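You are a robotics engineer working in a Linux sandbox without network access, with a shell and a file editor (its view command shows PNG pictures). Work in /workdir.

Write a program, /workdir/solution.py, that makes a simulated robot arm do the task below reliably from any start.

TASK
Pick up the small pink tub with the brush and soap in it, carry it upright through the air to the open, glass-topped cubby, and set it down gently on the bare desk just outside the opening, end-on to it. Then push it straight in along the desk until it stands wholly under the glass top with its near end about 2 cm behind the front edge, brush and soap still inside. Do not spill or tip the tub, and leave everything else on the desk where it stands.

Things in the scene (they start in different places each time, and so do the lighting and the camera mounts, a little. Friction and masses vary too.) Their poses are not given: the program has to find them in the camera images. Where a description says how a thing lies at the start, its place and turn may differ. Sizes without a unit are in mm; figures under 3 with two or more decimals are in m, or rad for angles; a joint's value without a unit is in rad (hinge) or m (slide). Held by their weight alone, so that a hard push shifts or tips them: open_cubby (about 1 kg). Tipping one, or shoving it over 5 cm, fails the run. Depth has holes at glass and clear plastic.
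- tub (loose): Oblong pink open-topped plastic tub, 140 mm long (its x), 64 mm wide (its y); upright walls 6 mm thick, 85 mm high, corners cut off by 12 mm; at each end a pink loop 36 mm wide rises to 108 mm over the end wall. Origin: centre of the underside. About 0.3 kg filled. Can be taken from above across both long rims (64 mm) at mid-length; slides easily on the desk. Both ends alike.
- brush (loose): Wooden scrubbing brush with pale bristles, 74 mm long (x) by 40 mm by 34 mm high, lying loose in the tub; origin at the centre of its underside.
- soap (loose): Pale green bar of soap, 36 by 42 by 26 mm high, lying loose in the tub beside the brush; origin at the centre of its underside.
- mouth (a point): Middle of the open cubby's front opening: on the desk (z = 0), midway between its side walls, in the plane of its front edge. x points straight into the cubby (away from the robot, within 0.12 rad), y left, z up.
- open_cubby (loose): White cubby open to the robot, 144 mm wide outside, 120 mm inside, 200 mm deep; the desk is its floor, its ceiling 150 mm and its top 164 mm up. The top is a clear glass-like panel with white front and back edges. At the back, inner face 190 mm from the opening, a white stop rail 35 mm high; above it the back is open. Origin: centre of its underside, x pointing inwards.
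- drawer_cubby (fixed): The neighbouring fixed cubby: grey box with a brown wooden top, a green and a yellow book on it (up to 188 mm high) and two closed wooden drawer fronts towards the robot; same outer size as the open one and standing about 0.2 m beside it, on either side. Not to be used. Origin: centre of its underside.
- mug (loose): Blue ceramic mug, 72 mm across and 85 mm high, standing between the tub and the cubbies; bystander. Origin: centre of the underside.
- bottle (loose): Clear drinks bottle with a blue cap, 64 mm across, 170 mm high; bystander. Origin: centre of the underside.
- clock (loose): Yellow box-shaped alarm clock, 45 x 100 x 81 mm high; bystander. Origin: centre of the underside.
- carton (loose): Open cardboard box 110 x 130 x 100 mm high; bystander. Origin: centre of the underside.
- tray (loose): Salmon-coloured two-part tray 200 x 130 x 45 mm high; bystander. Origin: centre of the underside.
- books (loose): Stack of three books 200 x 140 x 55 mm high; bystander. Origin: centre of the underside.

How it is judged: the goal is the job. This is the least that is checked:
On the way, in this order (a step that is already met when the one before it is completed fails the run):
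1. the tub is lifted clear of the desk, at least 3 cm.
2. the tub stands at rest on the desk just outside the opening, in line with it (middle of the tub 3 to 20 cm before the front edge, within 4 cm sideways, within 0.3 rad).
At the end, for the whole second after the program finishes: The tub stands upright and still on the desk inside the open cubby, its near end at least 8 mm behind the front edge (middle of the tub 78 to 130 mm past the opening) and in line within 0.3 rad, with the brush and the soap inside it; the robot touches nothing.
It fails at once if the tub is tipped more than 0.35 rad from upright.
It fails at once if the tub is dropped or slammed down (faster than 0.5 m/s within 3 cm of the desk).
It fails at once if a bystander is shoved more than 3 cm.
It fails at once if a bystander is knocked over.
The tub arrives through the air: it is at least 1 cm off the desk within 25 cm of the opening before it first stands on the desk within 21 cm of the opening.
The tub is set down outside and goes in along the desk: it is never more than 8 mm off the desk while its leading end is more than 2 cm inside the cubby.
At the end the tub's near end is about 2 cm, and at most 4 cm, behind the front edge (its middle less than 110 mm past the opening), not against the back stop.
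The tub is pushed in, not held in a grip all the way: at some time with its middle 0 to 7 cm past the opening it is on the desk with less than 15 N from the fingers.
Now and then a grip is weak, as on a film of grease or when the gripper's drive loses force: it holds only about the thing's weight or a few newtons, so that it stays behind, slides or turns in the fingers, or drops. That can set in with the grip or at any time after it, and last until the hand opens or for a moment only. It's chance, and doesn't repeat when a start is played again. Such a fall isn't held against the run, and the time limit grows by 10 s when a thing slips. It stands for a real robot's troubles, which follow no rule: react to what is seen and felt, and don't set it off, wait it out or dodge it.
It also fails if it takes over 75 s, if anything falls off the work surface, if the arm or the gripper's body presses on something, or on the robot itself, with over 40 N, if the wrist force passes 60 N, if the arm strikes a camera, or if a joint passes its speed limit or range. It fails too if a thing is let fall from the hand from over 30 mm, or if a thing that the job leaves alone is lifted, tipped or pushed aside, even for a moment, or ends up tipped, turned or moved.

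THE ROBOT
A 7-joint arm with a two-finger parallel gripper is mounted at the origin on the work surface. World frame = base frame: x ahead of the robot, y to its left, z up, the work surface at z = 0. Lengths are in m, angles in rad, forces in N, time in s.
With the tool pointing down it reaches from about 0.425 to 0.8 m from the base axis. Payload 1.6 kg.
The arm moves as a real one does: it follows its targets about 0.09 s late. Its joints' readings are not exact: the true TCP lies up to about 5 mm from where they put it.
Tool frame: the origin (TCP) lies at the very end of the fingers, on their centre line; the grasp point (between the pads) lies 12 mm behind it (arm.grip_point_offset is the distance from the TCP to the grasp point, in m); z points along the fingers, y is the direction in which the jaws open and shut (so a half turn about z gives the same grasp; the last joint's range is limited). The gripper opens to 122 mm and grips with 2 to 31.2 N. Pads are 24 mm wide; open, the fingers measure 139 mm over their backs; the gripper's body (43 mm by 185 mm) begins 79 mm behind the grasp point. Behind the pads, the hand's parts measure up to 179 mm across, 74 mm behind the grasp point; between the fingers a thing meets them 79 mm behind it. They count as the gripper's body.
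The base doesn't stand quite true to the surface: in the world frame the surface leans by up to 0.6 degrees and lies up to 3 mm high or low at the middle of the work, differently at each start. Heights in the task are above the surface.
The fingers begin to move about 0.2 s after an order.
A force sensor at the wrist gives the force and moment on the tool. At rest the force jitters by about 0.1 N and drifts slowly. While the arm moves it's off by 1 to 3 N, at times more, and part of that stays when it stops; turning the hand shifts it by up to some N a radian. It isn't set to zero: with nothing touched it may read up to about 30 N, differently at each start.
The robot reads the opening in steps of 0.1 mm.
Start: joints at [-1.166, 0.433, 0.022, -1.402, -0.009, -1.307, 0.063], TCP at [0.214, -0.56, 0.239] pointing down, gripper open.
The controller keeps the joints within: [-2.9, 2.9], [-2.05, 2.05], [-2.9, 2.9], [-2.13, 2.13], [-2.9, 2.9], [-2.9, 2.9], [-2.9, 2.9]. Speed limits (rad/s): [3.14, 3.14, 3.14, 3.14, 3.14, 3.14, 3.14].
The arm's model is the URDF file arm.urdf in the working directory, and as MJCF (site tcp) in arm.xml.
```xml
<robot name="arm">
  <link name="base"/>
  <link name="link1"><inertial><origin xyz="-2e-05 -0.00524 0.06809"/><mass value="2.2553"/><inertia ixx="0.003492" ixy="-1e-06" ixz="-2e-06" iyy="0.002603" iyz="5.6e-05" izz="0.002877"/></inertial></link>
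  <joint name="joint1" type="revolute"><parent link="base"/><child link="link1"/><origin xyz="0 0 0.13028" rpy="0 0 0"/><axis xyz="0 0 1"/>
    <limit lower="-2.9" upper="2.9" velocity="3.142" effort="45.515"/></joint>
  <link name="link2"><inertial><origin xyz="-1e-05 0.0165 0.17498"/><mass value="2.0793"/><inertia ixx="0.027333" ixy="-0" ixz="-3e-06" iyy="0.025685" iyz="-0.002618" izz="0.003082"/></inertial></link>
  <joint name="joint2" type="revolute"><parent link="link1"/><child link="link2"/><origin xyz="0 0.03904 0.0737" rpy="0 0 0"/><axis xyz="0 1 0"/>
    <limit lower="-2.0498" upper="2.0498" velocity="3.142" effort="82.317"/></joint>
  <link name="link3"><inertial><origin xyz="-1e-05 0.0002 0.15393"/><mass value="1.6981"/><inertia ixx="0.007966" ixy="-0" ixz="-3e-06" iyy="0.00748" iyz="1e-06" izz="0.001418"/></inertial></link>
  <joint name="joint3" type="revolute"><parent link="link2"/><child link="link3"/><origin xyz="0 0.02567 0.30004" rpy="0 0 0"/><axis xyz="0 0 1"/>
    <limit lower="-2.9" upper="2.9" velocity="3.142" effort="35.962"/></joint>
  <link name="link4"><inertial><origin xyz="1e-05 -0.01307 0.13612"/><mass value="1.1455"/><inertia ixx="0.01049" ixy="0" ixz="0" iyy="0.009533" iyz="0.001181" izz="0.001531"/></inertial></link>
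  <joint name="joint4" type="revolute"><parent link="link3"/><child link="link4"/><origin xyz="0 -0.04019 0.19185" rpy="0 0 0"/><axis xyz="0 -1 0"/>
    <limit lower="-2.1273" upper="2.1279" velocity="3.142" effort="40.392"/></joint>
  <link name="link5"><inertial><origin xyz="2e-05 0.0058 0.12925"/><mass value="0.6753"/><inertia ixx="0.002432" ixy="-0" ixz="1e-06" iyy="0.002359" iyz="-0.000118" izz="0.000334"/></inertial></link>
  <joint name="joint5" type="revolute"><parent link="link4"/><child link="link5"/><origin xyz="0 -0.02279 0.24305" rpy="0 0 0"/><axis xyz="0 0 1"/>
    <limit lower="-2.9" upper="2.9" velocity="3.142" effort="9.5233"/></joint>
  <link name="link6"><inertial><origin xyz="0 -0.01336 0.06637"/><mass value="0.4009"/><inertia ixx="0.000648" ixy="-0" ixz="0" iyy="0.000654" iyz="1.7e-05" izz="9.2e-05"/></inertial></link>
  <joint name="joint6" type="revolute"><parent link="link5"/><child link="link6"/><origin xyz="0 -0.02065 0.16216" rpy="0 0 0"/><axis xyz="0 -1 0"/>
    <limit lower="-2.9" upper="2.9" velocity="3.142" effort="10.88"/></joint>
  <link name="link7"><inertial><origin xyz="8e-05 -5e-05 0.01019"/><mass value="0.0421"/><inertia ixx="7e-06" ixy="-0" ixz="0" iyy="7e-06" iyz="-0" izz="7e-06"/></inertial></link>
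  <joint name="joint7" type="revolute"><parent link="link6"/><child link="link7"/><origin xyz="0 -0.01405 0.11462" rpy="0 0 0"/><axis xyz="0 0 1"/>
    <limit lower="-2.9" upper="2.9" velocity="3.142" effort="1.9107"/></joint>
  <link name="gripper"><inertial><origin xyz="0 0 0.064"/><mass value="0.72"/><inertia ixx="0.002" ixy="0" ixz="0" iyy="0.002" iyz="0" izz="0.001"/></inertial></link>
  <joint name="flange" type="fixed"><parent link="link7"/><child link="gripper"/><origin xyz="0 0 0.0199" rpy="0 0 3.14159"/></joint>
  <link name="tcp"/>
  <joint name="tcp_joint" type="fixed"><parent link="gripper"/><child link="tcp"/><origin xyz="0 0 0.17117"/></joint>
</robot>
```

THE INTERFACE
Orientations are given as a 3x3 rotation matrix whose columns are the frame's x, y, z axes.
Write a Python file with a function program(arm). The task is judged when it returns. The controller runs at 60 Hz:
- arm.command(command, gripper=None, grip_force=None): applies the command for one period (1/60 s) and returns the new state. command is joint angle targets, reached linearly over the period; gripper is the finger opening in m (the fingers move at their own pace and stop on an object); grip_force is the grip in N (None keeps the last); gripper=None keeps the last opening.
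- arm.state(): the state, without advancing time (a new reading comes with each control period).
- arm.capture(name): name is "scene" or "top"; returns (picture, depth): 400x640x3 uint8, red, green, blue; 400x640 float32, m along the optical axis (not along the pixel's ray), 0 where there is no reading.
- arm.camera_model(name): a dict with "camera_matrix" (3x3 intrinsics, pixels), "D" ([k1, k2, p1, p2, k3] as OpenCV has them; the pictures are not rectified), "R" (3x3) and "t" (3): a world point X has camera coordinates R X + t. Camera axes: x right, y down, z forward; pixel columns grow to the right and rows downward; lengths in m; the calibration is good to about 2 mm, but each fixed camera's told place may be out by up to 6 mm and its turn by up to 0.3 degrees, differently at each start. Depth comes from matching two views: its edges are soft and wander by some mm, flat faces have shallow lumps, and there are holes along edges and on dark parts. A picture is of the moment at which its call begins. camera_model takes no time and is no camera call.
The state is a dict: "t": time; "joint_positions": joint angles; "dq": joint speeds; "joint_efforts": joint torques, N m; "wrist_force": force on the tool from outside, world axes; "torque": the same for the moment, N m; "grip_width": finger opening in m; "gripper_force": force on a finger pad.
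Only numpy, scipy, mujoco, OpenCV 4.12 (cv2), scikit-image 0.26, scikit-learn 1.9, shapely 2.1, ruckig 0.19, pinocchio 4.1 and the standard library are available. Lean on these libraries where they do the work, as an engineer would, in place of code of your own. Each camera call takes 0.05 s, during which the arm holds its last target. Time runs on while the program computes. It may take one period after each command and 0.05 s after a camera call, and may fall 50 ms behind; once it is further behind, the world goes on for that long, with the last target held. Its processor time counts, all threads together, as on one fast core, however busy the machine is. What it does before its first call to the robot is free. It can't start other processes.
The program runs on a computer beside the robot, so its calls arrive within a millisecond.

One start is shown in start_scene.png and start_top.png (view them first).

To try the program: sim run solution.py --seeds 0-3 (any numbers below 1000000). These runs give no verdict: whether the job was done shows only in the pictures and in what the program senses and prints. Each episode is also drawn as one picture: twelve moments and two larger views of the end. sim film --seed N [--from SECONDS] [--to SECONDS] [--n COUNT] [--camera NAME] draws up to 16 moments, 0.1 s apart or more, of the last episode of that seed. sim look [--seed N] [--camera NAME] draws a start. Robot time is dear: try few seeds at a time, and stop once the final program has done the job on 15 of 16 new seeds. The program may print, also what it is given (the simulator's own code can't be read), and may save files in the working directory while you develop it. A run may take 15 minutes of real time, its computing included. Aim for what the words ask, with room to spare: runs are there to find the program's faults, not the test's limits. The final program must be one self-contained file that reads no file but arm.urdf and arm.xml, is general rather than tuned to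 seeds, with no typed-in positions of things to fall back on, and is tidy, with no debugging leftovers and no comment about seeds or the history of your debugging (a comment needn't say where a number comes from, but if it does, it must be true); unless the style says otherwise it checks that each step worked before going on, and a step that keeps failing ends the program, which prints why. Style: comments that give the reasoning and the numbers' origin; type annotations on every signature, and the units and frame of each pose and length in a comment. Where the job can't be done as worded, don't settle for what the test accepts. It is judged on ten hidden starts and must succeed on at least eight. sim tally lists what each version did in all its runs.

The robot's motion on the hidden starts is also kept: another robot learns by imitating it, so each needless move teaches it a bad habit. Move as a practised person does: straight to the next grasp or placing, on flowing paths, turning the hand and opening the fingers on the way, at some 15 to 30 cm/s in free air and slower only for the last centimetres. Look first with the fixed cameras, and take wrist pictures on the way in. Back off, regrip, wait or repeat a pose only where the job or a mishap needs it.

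View /workdir/start_scene.png

View /workdir/start_top.png

```bash
cd /workdir; ls -la; cat arm.xml; sim --help; nproc
```

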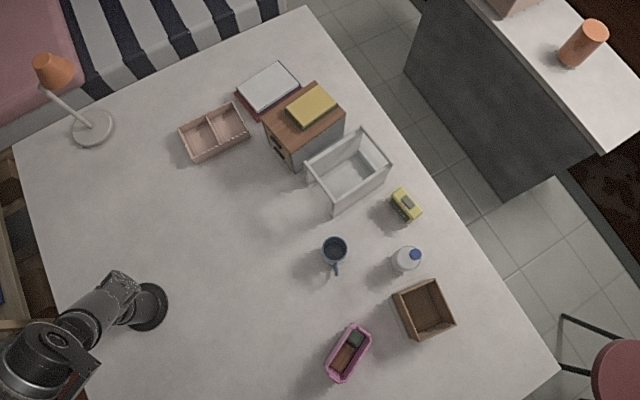

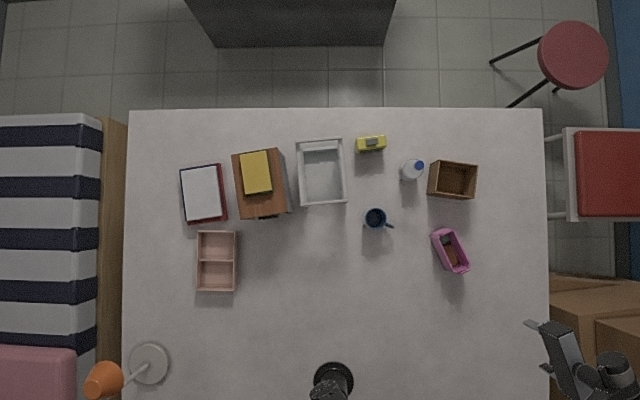

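```text
total 732
drwxr-xr-x  3 agent agent   4096 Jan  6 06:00 .
drwxr-xr-x 23 root  root    4096 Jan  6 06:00 ..
-rw-r--r--  1 agent agent   3451 Jan  1  1970 arm.urdf
-rw-r--r--  1 agent agent   2393 Jan  1  1970 arm.xml
drwxr-xr-x  2 agent agent   4096 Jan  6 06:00 pics
-rw-r--r--  1 agent agent 369911 Jan  1  1970 start_scene.png
-rw-r--r--  1 agent agent 353108 Jan  1  1970 start_top.png
<mujoco model="arm">
  <compiler angle="radian" eulerseq="XYZ"/>
  <worldbody>
    <body name="link1" pos="0 0 0.13028" euler="0 0 0">
      <joint name="joint1" axis="0 0 1" range="-2.9 2.9" armature="0.234"/>
      <inertial pos="-2e-05 -0.00524 0.06809" mass="2.2553" fullinertia="0.003492 0.002603 0.002877 -1e-06 -2e-06 5.6e-05"/>
      <body name="link2" pos="0 0.03904 0.0737" euler="0 0 0">
        <joint name="joint2" axis="0 1 0" range="-2.0498 2.0498" armature="0.406"/>
        <inertial pos="-1e-05 0.0165 0.17498" mass="2.0793" fullinertia="0.027333 0.025685 0.003082 -0 -3e-06 -0.002618"/>
        <body name="link3" pos="0 0.02567 0.30004" euler="0 0 0">
          <joint name="joint3" axis="0 0 1" range="-2.9 2.9" armature="0.0949"/>
          <inertial pos="-1e-05 0.0002 0.15393" mass="1.6981" fullinertia="0.007966 0.00748 0.001418 -0 -3e-06 1e-06"/>
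          <body name="link4" pos="0 -0.04019 0.19185" euler="0 0 0">
            <joint name="joint4" axis="0 -1 0" range="-2.1273 2.1279" armature="0.101"/>
            <inertial pos="1e-05 -0.01307 0.13612" mass="1.1455" fullinertia="0.01049 0.009533 0.001531 0 0 0.001181"/>
            <body name="link5" pos="0 -0.02279 0.24305" euler="0 0 0">
              <joint name="joint5" axis="0 0 1" range="-2.9 2.9" armature="0.0191"/>
              <inertial pos="2e-05 0.0058 0.12925" mass="0.6753" fullinertia="0.002432 0.002359 0.000334 -0 1e-06 -0.000118"/>
              <body name="link6" pos="0 -0.02065 0.16216" euler="0 0 0">
                <joint name="joint6" axis="0 -1 0" range="-2.9 2.9" armature="0.0193"/>
                <inertial pos="0 -0.01336 0.06637" mass="0.4009" fullinertia="0.000648 0.000654 9.2e-05 -0 0 1.7e-05"/>
                <body name="link7" pos="0 -0.01405 0.11462" euler="0 0 0">
                  <joint name="joint7" axis="0 0 1" range="-2.9 2.9" armature="0.00217"/>
                  <inertial pos="8e-05 -5e-05 0.01019" mass="0.0421" fullinertia="7e-06 7e-06 7e-06 -0 0 -0"/>
                  <body name="gripper" pos="0 0 0.0199" euler="0 0 3.14159">
                    <inertial pos="0 0 0.064" mass="0.72" diaginertia="0.002 0.002 0.001"/>
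                    <site name="tcp" pos="0 0 0.17117"/>
                  </body>
                </body>
              </body>
            </body>
          </body>
        </body>
      </body>
    </body>
  </worldbody>
</mujoco>usage: sim [-h] {run,look,film,tally} ...

positional arguments:
  {run,look,film,tally}

options:
  -h, --help            show this help message and exit
4
```

```bash
cd /workdir; sim run --help; sim look --help; sim film --help; sim tally --help; ls pics; mkdir -p data
cat > grab.py <<'E'
import numpy as np, pickle, time
def program(arm):
    d={}
    for n in ("scene","top"):
        d[n]=[arm.capture(n) for _ in range(3)]
        d[n+"_m"]=arm.camera_model(n)
    d["s"]=arm.state()
    print(d["s"], d["top_m"], d["scene_m"], [a for a in dir(arm) if a[0]!='_'])
    pickle.dump(d,open("data/g%d.pkl"%int(time.time()*1000),"wb"))
E
time sim run grab.py --seeds 0-1; ls data pics
```

```text
usage: sim run [-h] [--seeds SEEDS] [--film] program

positional arguments:
  program

options:
  -h, --help     show this help message and exit
  --seeds SEEDS
  --film
usage: sim look [-h] [--seed SEED] [--camera CAMERA]

options:
  -h, --help       show this help message and exit
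  --seed SEED
  --camera CAMERA
usage: sim film [-h] [--seed SEED] [--from START] [--to STOP] [--n N]
                [--camera CAMERA]

options:
  -h, --help       show this help message and exit
  --seed SEED
  --from START
  --to STOP
  --n N
  --camera CAMERA
usage: sim tally [-h] [program]

positional arguments:
  program

options:
  -h, --help  show this help message and exit
seed 0: ran (1.6 s)
  peaks (forces smoothed over 0.04 s; joint_speed as a share of its limit): {'wrist_N': 0.03, 'joint_speed': 0.0}
  printed:
    {'t': 0.3, 'joint_positions': array([-1.16435326,  0.4329594 ,  0.02577167, -1.409451  , -0.00384658,
           -1.30407445,  0.06520096]), 'dq': array([-2.40918255e-04,  9.22476063e-06, -7.05911130e-04, -6.54221728e-04,
           -1.84640141e-03, -2.71097817e-04, -3.88798604e-04]), 'joint_efforts': array([-1.68312879e-01, -2.57879590e+01, -1.07478381e+00,  7.85938691e+00,
           -3.81221545e-01, -2.73138729e-01,  1.37369403e-02]), 'wrist_force': array([  4.02321514,   7.65236604, -13.0915561 ]), 'torque': array([ 0.23840008, -0.01129617,  0.06288056]), 'gripper_force': 0.0, 'grip_width': 0.121905} {'camera_matrix': array([[338.48395598,   0.        , 323.19017492],
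           [  0.        , 338.48395598, 196.2814132 ],
           [  0.        ,   0.        ,   1.        ]]), 'D': array([-0.05530703,  0.        ,  0.        ,  0.        ,  0.        ]), 'R': array([[-0.0073537 , -0.99996714, -0.00341259],
           [-0.99741311,  0.00757886, -0.0714818 ],
           [ 0.07150531,  0.00287811, -0.99743607]]), 't': array([0.0231116 , 0.62685482, 1.13651624])} {'camera_matrix': array([[335.26816704,   0.        , 322.05962975],
           [  0.        , 335.26816704, 195.73084088],
           [  0.        ,   0.        ,   1.        ]]), 'D': array([-0.0688865,  0.       ,  0.       ,  0.       ,  0.       ]), 'R': array([[ 0.86090493, -0.50870762, -0.00769838],
           [-0.48510564, -0.81621367, -0.31379575],
           [ 0.15334676,  0.27388283, -0.9494593 ]]), 't': array([-0.50933828,  0.33244024,  0.9752337 ])} ['PlanningError', 'camera_model', 'capture', 'command', 'grip_point_offset', 'state']
seed 1: ran (1.6 s)
  peaks (forces smoothed over 0.04 s; joint_speed as a share of its limit): {'wrist_N': 0.18, 'joint_speed': 0.0}
  printed:
    {'t': 0.3, 'joint_positions': array([-1.16969387,  0.43295135,  0.02588557, -1.40951894, -0.00387989,
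           -1.30411187,  0.06287413]), 'dq': array([ 2.87240209e-03, -7.38900733e-05,  2.46346886e-03,  4.09840932e-04,
            2.70369164e-03,  1.02620943e-03,  1.29021730e-04]), 'joint_efforts': array([-2.07923677e-02, -2.58705953e+01, -9.06949360e-01,  7.78575320e+00,
           -3.71071437e-01, -3.06873832e-01,  4.34616610e-03]), 'wrist_force': array([ 0.85468968, -7.54908877, -3.37121166]), 'torque': array([0.01449989, 0.00271205, 0.00335639]), 'gripper_force': 0.0, 'grip_width': 0.121905} {'camera_matrix': array([[338.48395598,   0.        , 323.19017492],
           [  0.        , 338.48395598, 196.2814132 ],
           [  0.        ,   0.        ,   1.        ]]), 'D': array([-0.05530703,  0.        ,  0.        ,  0.        ,  0.        ]), 'R': array([[-2.04823316e-02, -9.99790107e-01, -4.65276662e-04],
           [-9.97174078e-01,  2.04623776e-02, -7.22851906e-02],
           [ 7.22795391e-02, -1.01660741e-03, -9.97383895e-01]]), 't': array([0.0440774 , 0.61989169, 1.15636864])} {'camera_matrix': array([[335.26816704,   0.        , 322.05962975],
           [  0.        , 335.26816704, 195.73084088],
           [  0.        ,   0.        ,   1.        ]]), 'D': array([-0.0688865,  0.       ,  0.       ,  0.       ,  0.       ]), 'R': array([[ 0.89362921, -0.44877281, -0.00545871],
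           [-0.42379327, -0.8397596 , -0.33941577],
           [ 0.14773657,  0.30562522, -0.94062061]]), 't': array([-0.5291233 ,  0.30283934,  0.9460301 ])} ['PlanningError', 'camera_model', 'capture', 'command', 'grip_point_offset', 'state']
2 run
data:
g1799215242456.pkl
g1799215242639.pkl

pics:

real	0m7.518s
user	0m0.031s
sys	0m0.009s
```

```bash
cd /workdir; sim run grab.py --seeds 2-13 | grep seed; ls data pics; 
cat > view.py <<'E'
import pickle,glob,cv2,numpy as np
fs=sorted(glob.glob('data/g*.pkl'))
ims=[pickle.load(open(f,'rb'))['top'][0][0][90:340,110:560] for f in fs[:12]]
cv2.imwrite('pics/all.png',np.vstack([np.hstack(ims[i:i+3]) for i in range(0,12,3)])[...,::-1])
E
python view.py
```

View /workdir/pics/all.png

```text
seed 2: ran (1.6 s)
seed 3: ran (1.6 s)
seed 4: ran (1.6 s)
seed 5: ran (1.6 s)
seed 6: ran (1.6 s)
seed 7: ran (1.6 s)
seed 8: ran (1.6 s)
seed 9: ran (1.6 s)
seed 10: ran (1.6 s)
seed 11: ran (1.6 s)
seed 12: ran (1.6 s)
seed 13: ran (1.6 s)
data:
g1799215242456.pkl
g1799215242639.pkl
g1799215256539.pkl
g1799215256805.pkl
g1799215256881.pkl
g1799215257181.pkl
g1799215264436.pkl
g1799215264745.pkl
g1799215265184.pkl
g1799215267558.pkl
g1799215271701.pkl
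g1799215271739.pkl
g1799215271745.pkl
g1799215275724.pkl

pics:
```

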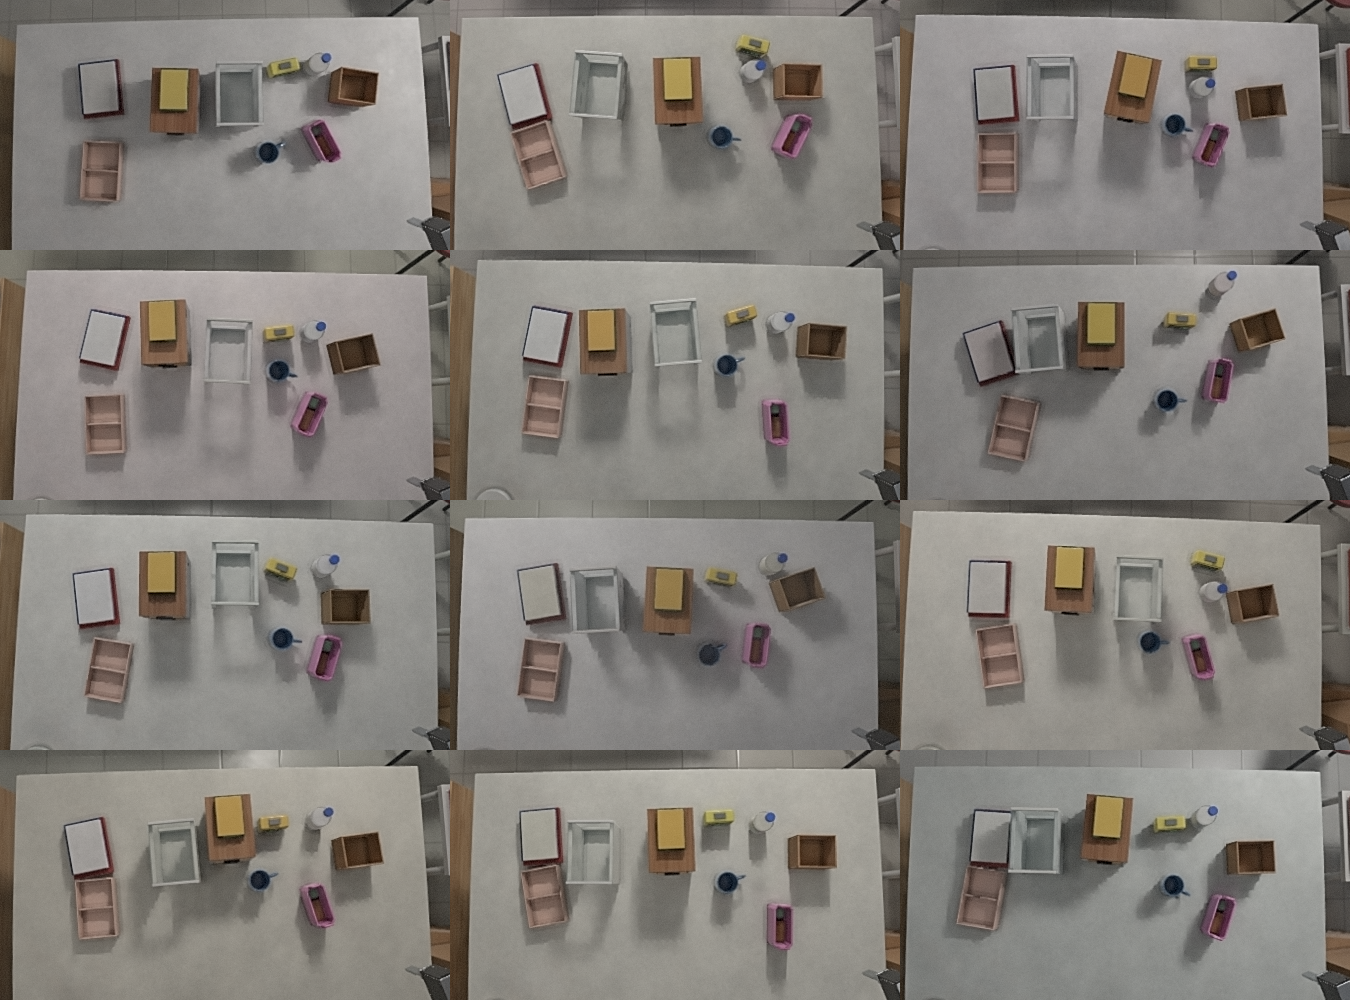

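```bash
cd /workdir; cat > view.py <<'E'
import pickle,glob,cv2,numpy as np,sys
fs=sorted(glob.glob('data/g*.pkl'))
def cloud(dep,m):
    v,u=np.mgrid[:400,:640]
    n=cv2.undistortPoints(np.stack([u,v],-1).reshape(-1,1,2).astype(float),m['camera_matrix'],m['D']).reshape(400,640,2)
    P=np.dstack([n,np.ones((400,640))])*dep[...,None]
    return (P-m['t'])@m['R']
rows=[]
for i in map(int,sys.argv[1:]):
    d=pickle.load(open(fs[i],'rb'))
    for n,sl in (('top',np.s_[110:290,170:500]),('scene',np.s_[60:400,170:480])):
        im,dep=d[n][0];P=cloud(dep,d[n+'_m'])
        print(-d[n+'_m']['R'].T@d[n+'_m']['t'])
        h=cv2.applyColorMap(np.clip((P[...,2]+.02)/.22*255,0,255).astype(np.uint8),cv2.COLORMAP_TURBO);h[dep==0]=0
        r=np.hstack([im[sl][...,::-1],h[sl]]); r=cv2.resize(r,(1800,int(1800*r.shape[0]/r.shape[1])),interpolation=cv2.INTER_NEAREST)
        rows.append(r)
cv2.imwrite('pics/d.png',np.vstack(rows))
E
python view.py 1
```

View /workdir/pics/d.png

```text
[0.54413622 0.01508897 1.17848987]
[ 0.45021154 -0.25486177  1.02634196]
```

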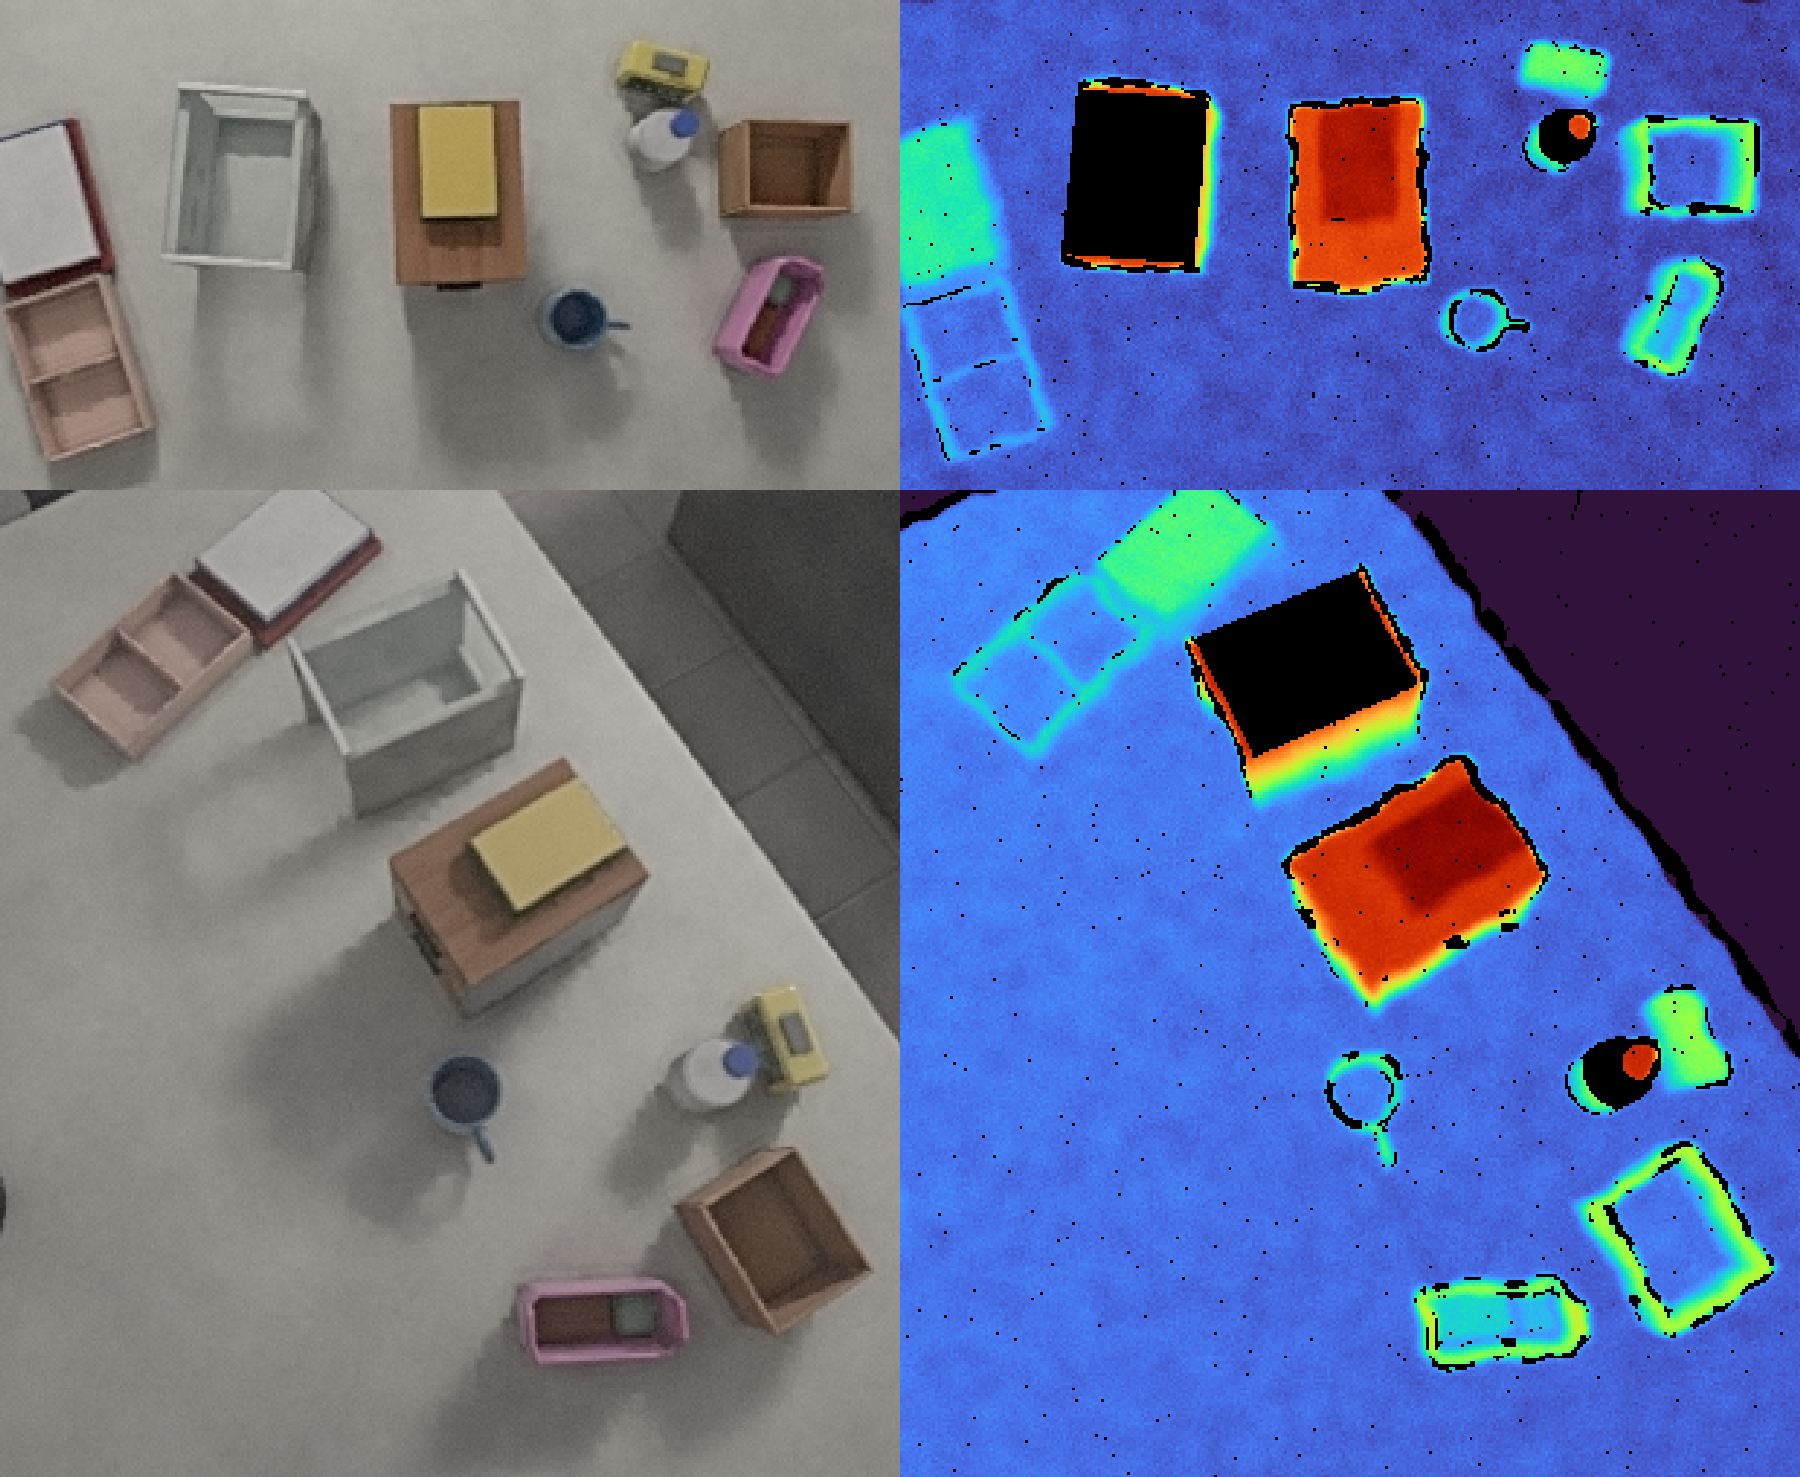

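```bash
cd /workdir; cat > p1.py <<'E'
import pickle,glob,cv2,numpy as np,sys
np.set_printoptions(precision=4,suppress=True,linewidth=200)
fs=sorted(glob.glob('data/g*.pkl'))
def rays(uv,m):
    n=cv2.undistortPoints(uv.reshape(-1,1,2).astype(float),m['camera_matrix'],m['D']).reshape(-1,2)
    return np.c_[n,np.ones(len(n))]@m['R']
def onz(uv,m,z):
    c=-m['R'].T@m['t'];r=rays(uv,m);return c+r*((z-c[2])/r[:,2])[:,None]
crops=[]
for i,f in enumerate(fs):
    d=pickle.load(open(f,'rb'))
    for n in ('top','scene'):
        im,dep=d[n][0];m=d[n+'_m']
        v,u=np.mgrid[:400:4,:640:4];uv=np.c_[u.ravel(),v.ravel()];dd=dep[::4,::4].ravel()
        P=-m['R'].T@m['t']+rays(uv,m)*dd[:,None]
        k=(dd>0)&(P[:,0]>.2)&(P[:,0]<.85)&(abs(P[:,1])<.55)&(abs(P[:,2])<.03)
        A=np.c_[P[:,0]-.55,P[:,1],np.ones(len(P))]
        for th in(.008,.005,.004):
            co=np.linalg.lstsq(A[k],P[k,2],rcond=None)[0];k&=abs(A@co-P[:,2])<th
        h=cv2.morphologyEx((dep==0).astype(np.uint8),cv2.MORPH_OPEN,np.ones((9,9),np.uint8))
        nn,lab,st,ce=cv2.connectedComponentsWithStats(h)
        for j in range(1,nn):
            if st[j,4]<1000: continue
            p=onz(np.argwhere(lab==j)[:,::-1],m,.164)
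            if not(.3<p[:,0].mean()<.9 and abs(p[:,1].mean())<.5):continue
            r=cv2.minAreaRect(p[:,:2].astype(np.float32))
            print(i,n,co,np.array(r[0]),np.array(r[1]),round(r[2],1))
        hsv=cv2.cvtColor(im,cv2.COLOR_RGB2HSV)
        pk=((hsv[...,0]>145)&(hsv[...,0]<174)&(hsv[...,1]>70)&(hsv[...,2]>50)).astype(np.uint8)
        nn,lab,st,ce=cv2.connectedComponentsWithStats(pk)
        w=onz(ce,m,.06);ok=(w[:,0]>.3)&(w[:,0]<.8)&(abs(w[:,1])<.5);ok[0]=0
        j=np.argmax(st[:,4]*ok);cu,cv=ce[j].astype(int)
        if n=='top':print('   tub',w[j])
        c=np.pad(im,((50,50),(50,50),(0,0)))[cv+10:cv+90,cu+10:cu+90];mk=np.pad(pk,50)[cv+10:cv+90,cu+10:cu+90]
        crops.append(np.hstack([c,np.dstack([mk*255]*3)]))
cv2.imwrite('pics/d.png',cv2.resize(np.vstack([np.hstack(crops[i:i+4]) for i in range(0,28,4)]),None,fx=3,fy=3,interpolation=cv2.INTER_NEAREST)[...,::-1])
E
python p1.py
```

View /workdir/pics/d.png

```text
0 top [-0.0102  0.0043 -0.004 ] [ 0.6503 -0.0499] [0.144  0.1795] 88.8
   tub [ 0.492  -0.3531  0.06  ]
0 scene [-0.0069  0.0007  0.0048] [ 0.6581 -0.0591] [0.1461 0.1809] 89.7
1 top [0.0004 0.0072 0.0006] [0.6861 0.222 ] [0.1489 0.1854] 85.4
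   tub [ 0.5229 -0.4115  0.06  ]
1 scene [-0.0033  0.0093  0.0103] [0.6803 0.2204] [0.1512 0.1853] 85.3
2 top [0.0046 0.008  0.0061] [0.6786 0.2187] [0.1904 0.1499] 0.8
   tub [ 0.4974 -0.3259  0.06  ]
2 scene [ 0.0026  0.0127 -0.0078] [0.6681 0.2205] [0.1869 0.1513] 1.9
3 top [-0.0063  0.0007 -0.0022] [ 0.6386 -0.0069] [0.1437 0.1833] 88.0
   tub [ 0.4328 -0.2934  0.06  ]
3 scene [-0.0089 -0.0022  0.0119] [ 0.6362 -0.0089] [0.1471 0.1824] 88.1
4 top [0.0096 0.0003 0.0018] [0.6743 0.0065] [0.1844 0.1443] 6.2
   tub [ 0.3772 -0.3591  0.06  ]
4 scene [ 0.0121  0.0012 -0.0052] [0.6735 0.0101] [0.1816 0.1463] 6.6
5 top [-0.001   0.0094 -0.0067] [0.6655 0.2551] [0.1849 0.1476] 4.6
   tub [ 0.5279 -0.3489  0.06  ]
5 scene [-0.0021  0.006   0.0043] [0.6644 0.2523] [0.1844 0.1542] 4.7
6 top [ 0.0088  0.0072 -0.0007] [ 0.7164 -0.0243] [0.1822 0.1413] 1.4
   tub [ 0.4561 -0.3482  0.06  ]
6 scene [0.0028 0.0098 0.0024] [ 0.7146 -0.0209] [0.1821 0.1492] 0.6
7 top [-0.006   0.0001  0.0015] [0.6411 0.2277] [0.1846 0.1479] 3.9
   tub [ 0.489 -0.31   0.06 ]
7 scene [-0.0037  0.0046  0.0099] [0.6512 0.2321] [0.193  0.1504] 4.0
8 top [-0.0035 -0.0012  0.0089] [ 0.6715 -0.0632] [0.1458 0.1846] 88.8
   tub [ 0.4414 -0.3031  0.06  ]
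8 scene [ 0.0013 -0.0033 -0.0069] [ 0.6774 -0.0664] [0.1563 0.1815] 89.2
9 top [-0.0046 -0.0029 -0.0014] [0.6392 0.1497] [0.1836 0.1475] 3.7
   tub [ 0.4473 -0.3313  0.06  ]
9 scene [-0.0038  0.0015  0.0062] [0.6311 0.1519] [0.185 0.15 ] 3.8
10 top [ 0.0017 -0.0033 -0.0022] [0.6257 0.2675] [0.1468 0.1812] 89.4
   tub [ 0.3683 -0.3694  0.06  ]
10 scene [ 0.0025 -0.0037 -0.0048] [0.6274 0.2612] [0.15   0.1836] 89.4
11 top [ 0.0089 -0.0014  0.0022] [0.6661 0.2708] [0.1934 0.1469] 0.3
   tub [ 0.4184 -0.3536  0.06  ]
11 scene [ 0.0113 -0.0064 -0.0035] [0.664  0.2632] [0.1519 0.1852] 88.3
12 top [-0.0068  0.0085 -0.0028] [ 0.7    -0.0342] [0.1835 0.144 ] 5.9
   tub [ 0.5305 -0.3178  0.06  ]
12 scene [-0.0033  0.0073  0.0091] [ 0.7067 -0.0339] [0.1871 0.1534] 5.8
13 top [0.0004 0.0058 0.0005] [0.6547 0.2462] [0.1855 0.1476] 6.4
   tub [ 0.4818 -0.3607  0.06  ]
13 scene [-0.0025  0.0039  0.0024] [0.6478 0.2387] [0.1845 0.1497] 6.3
```

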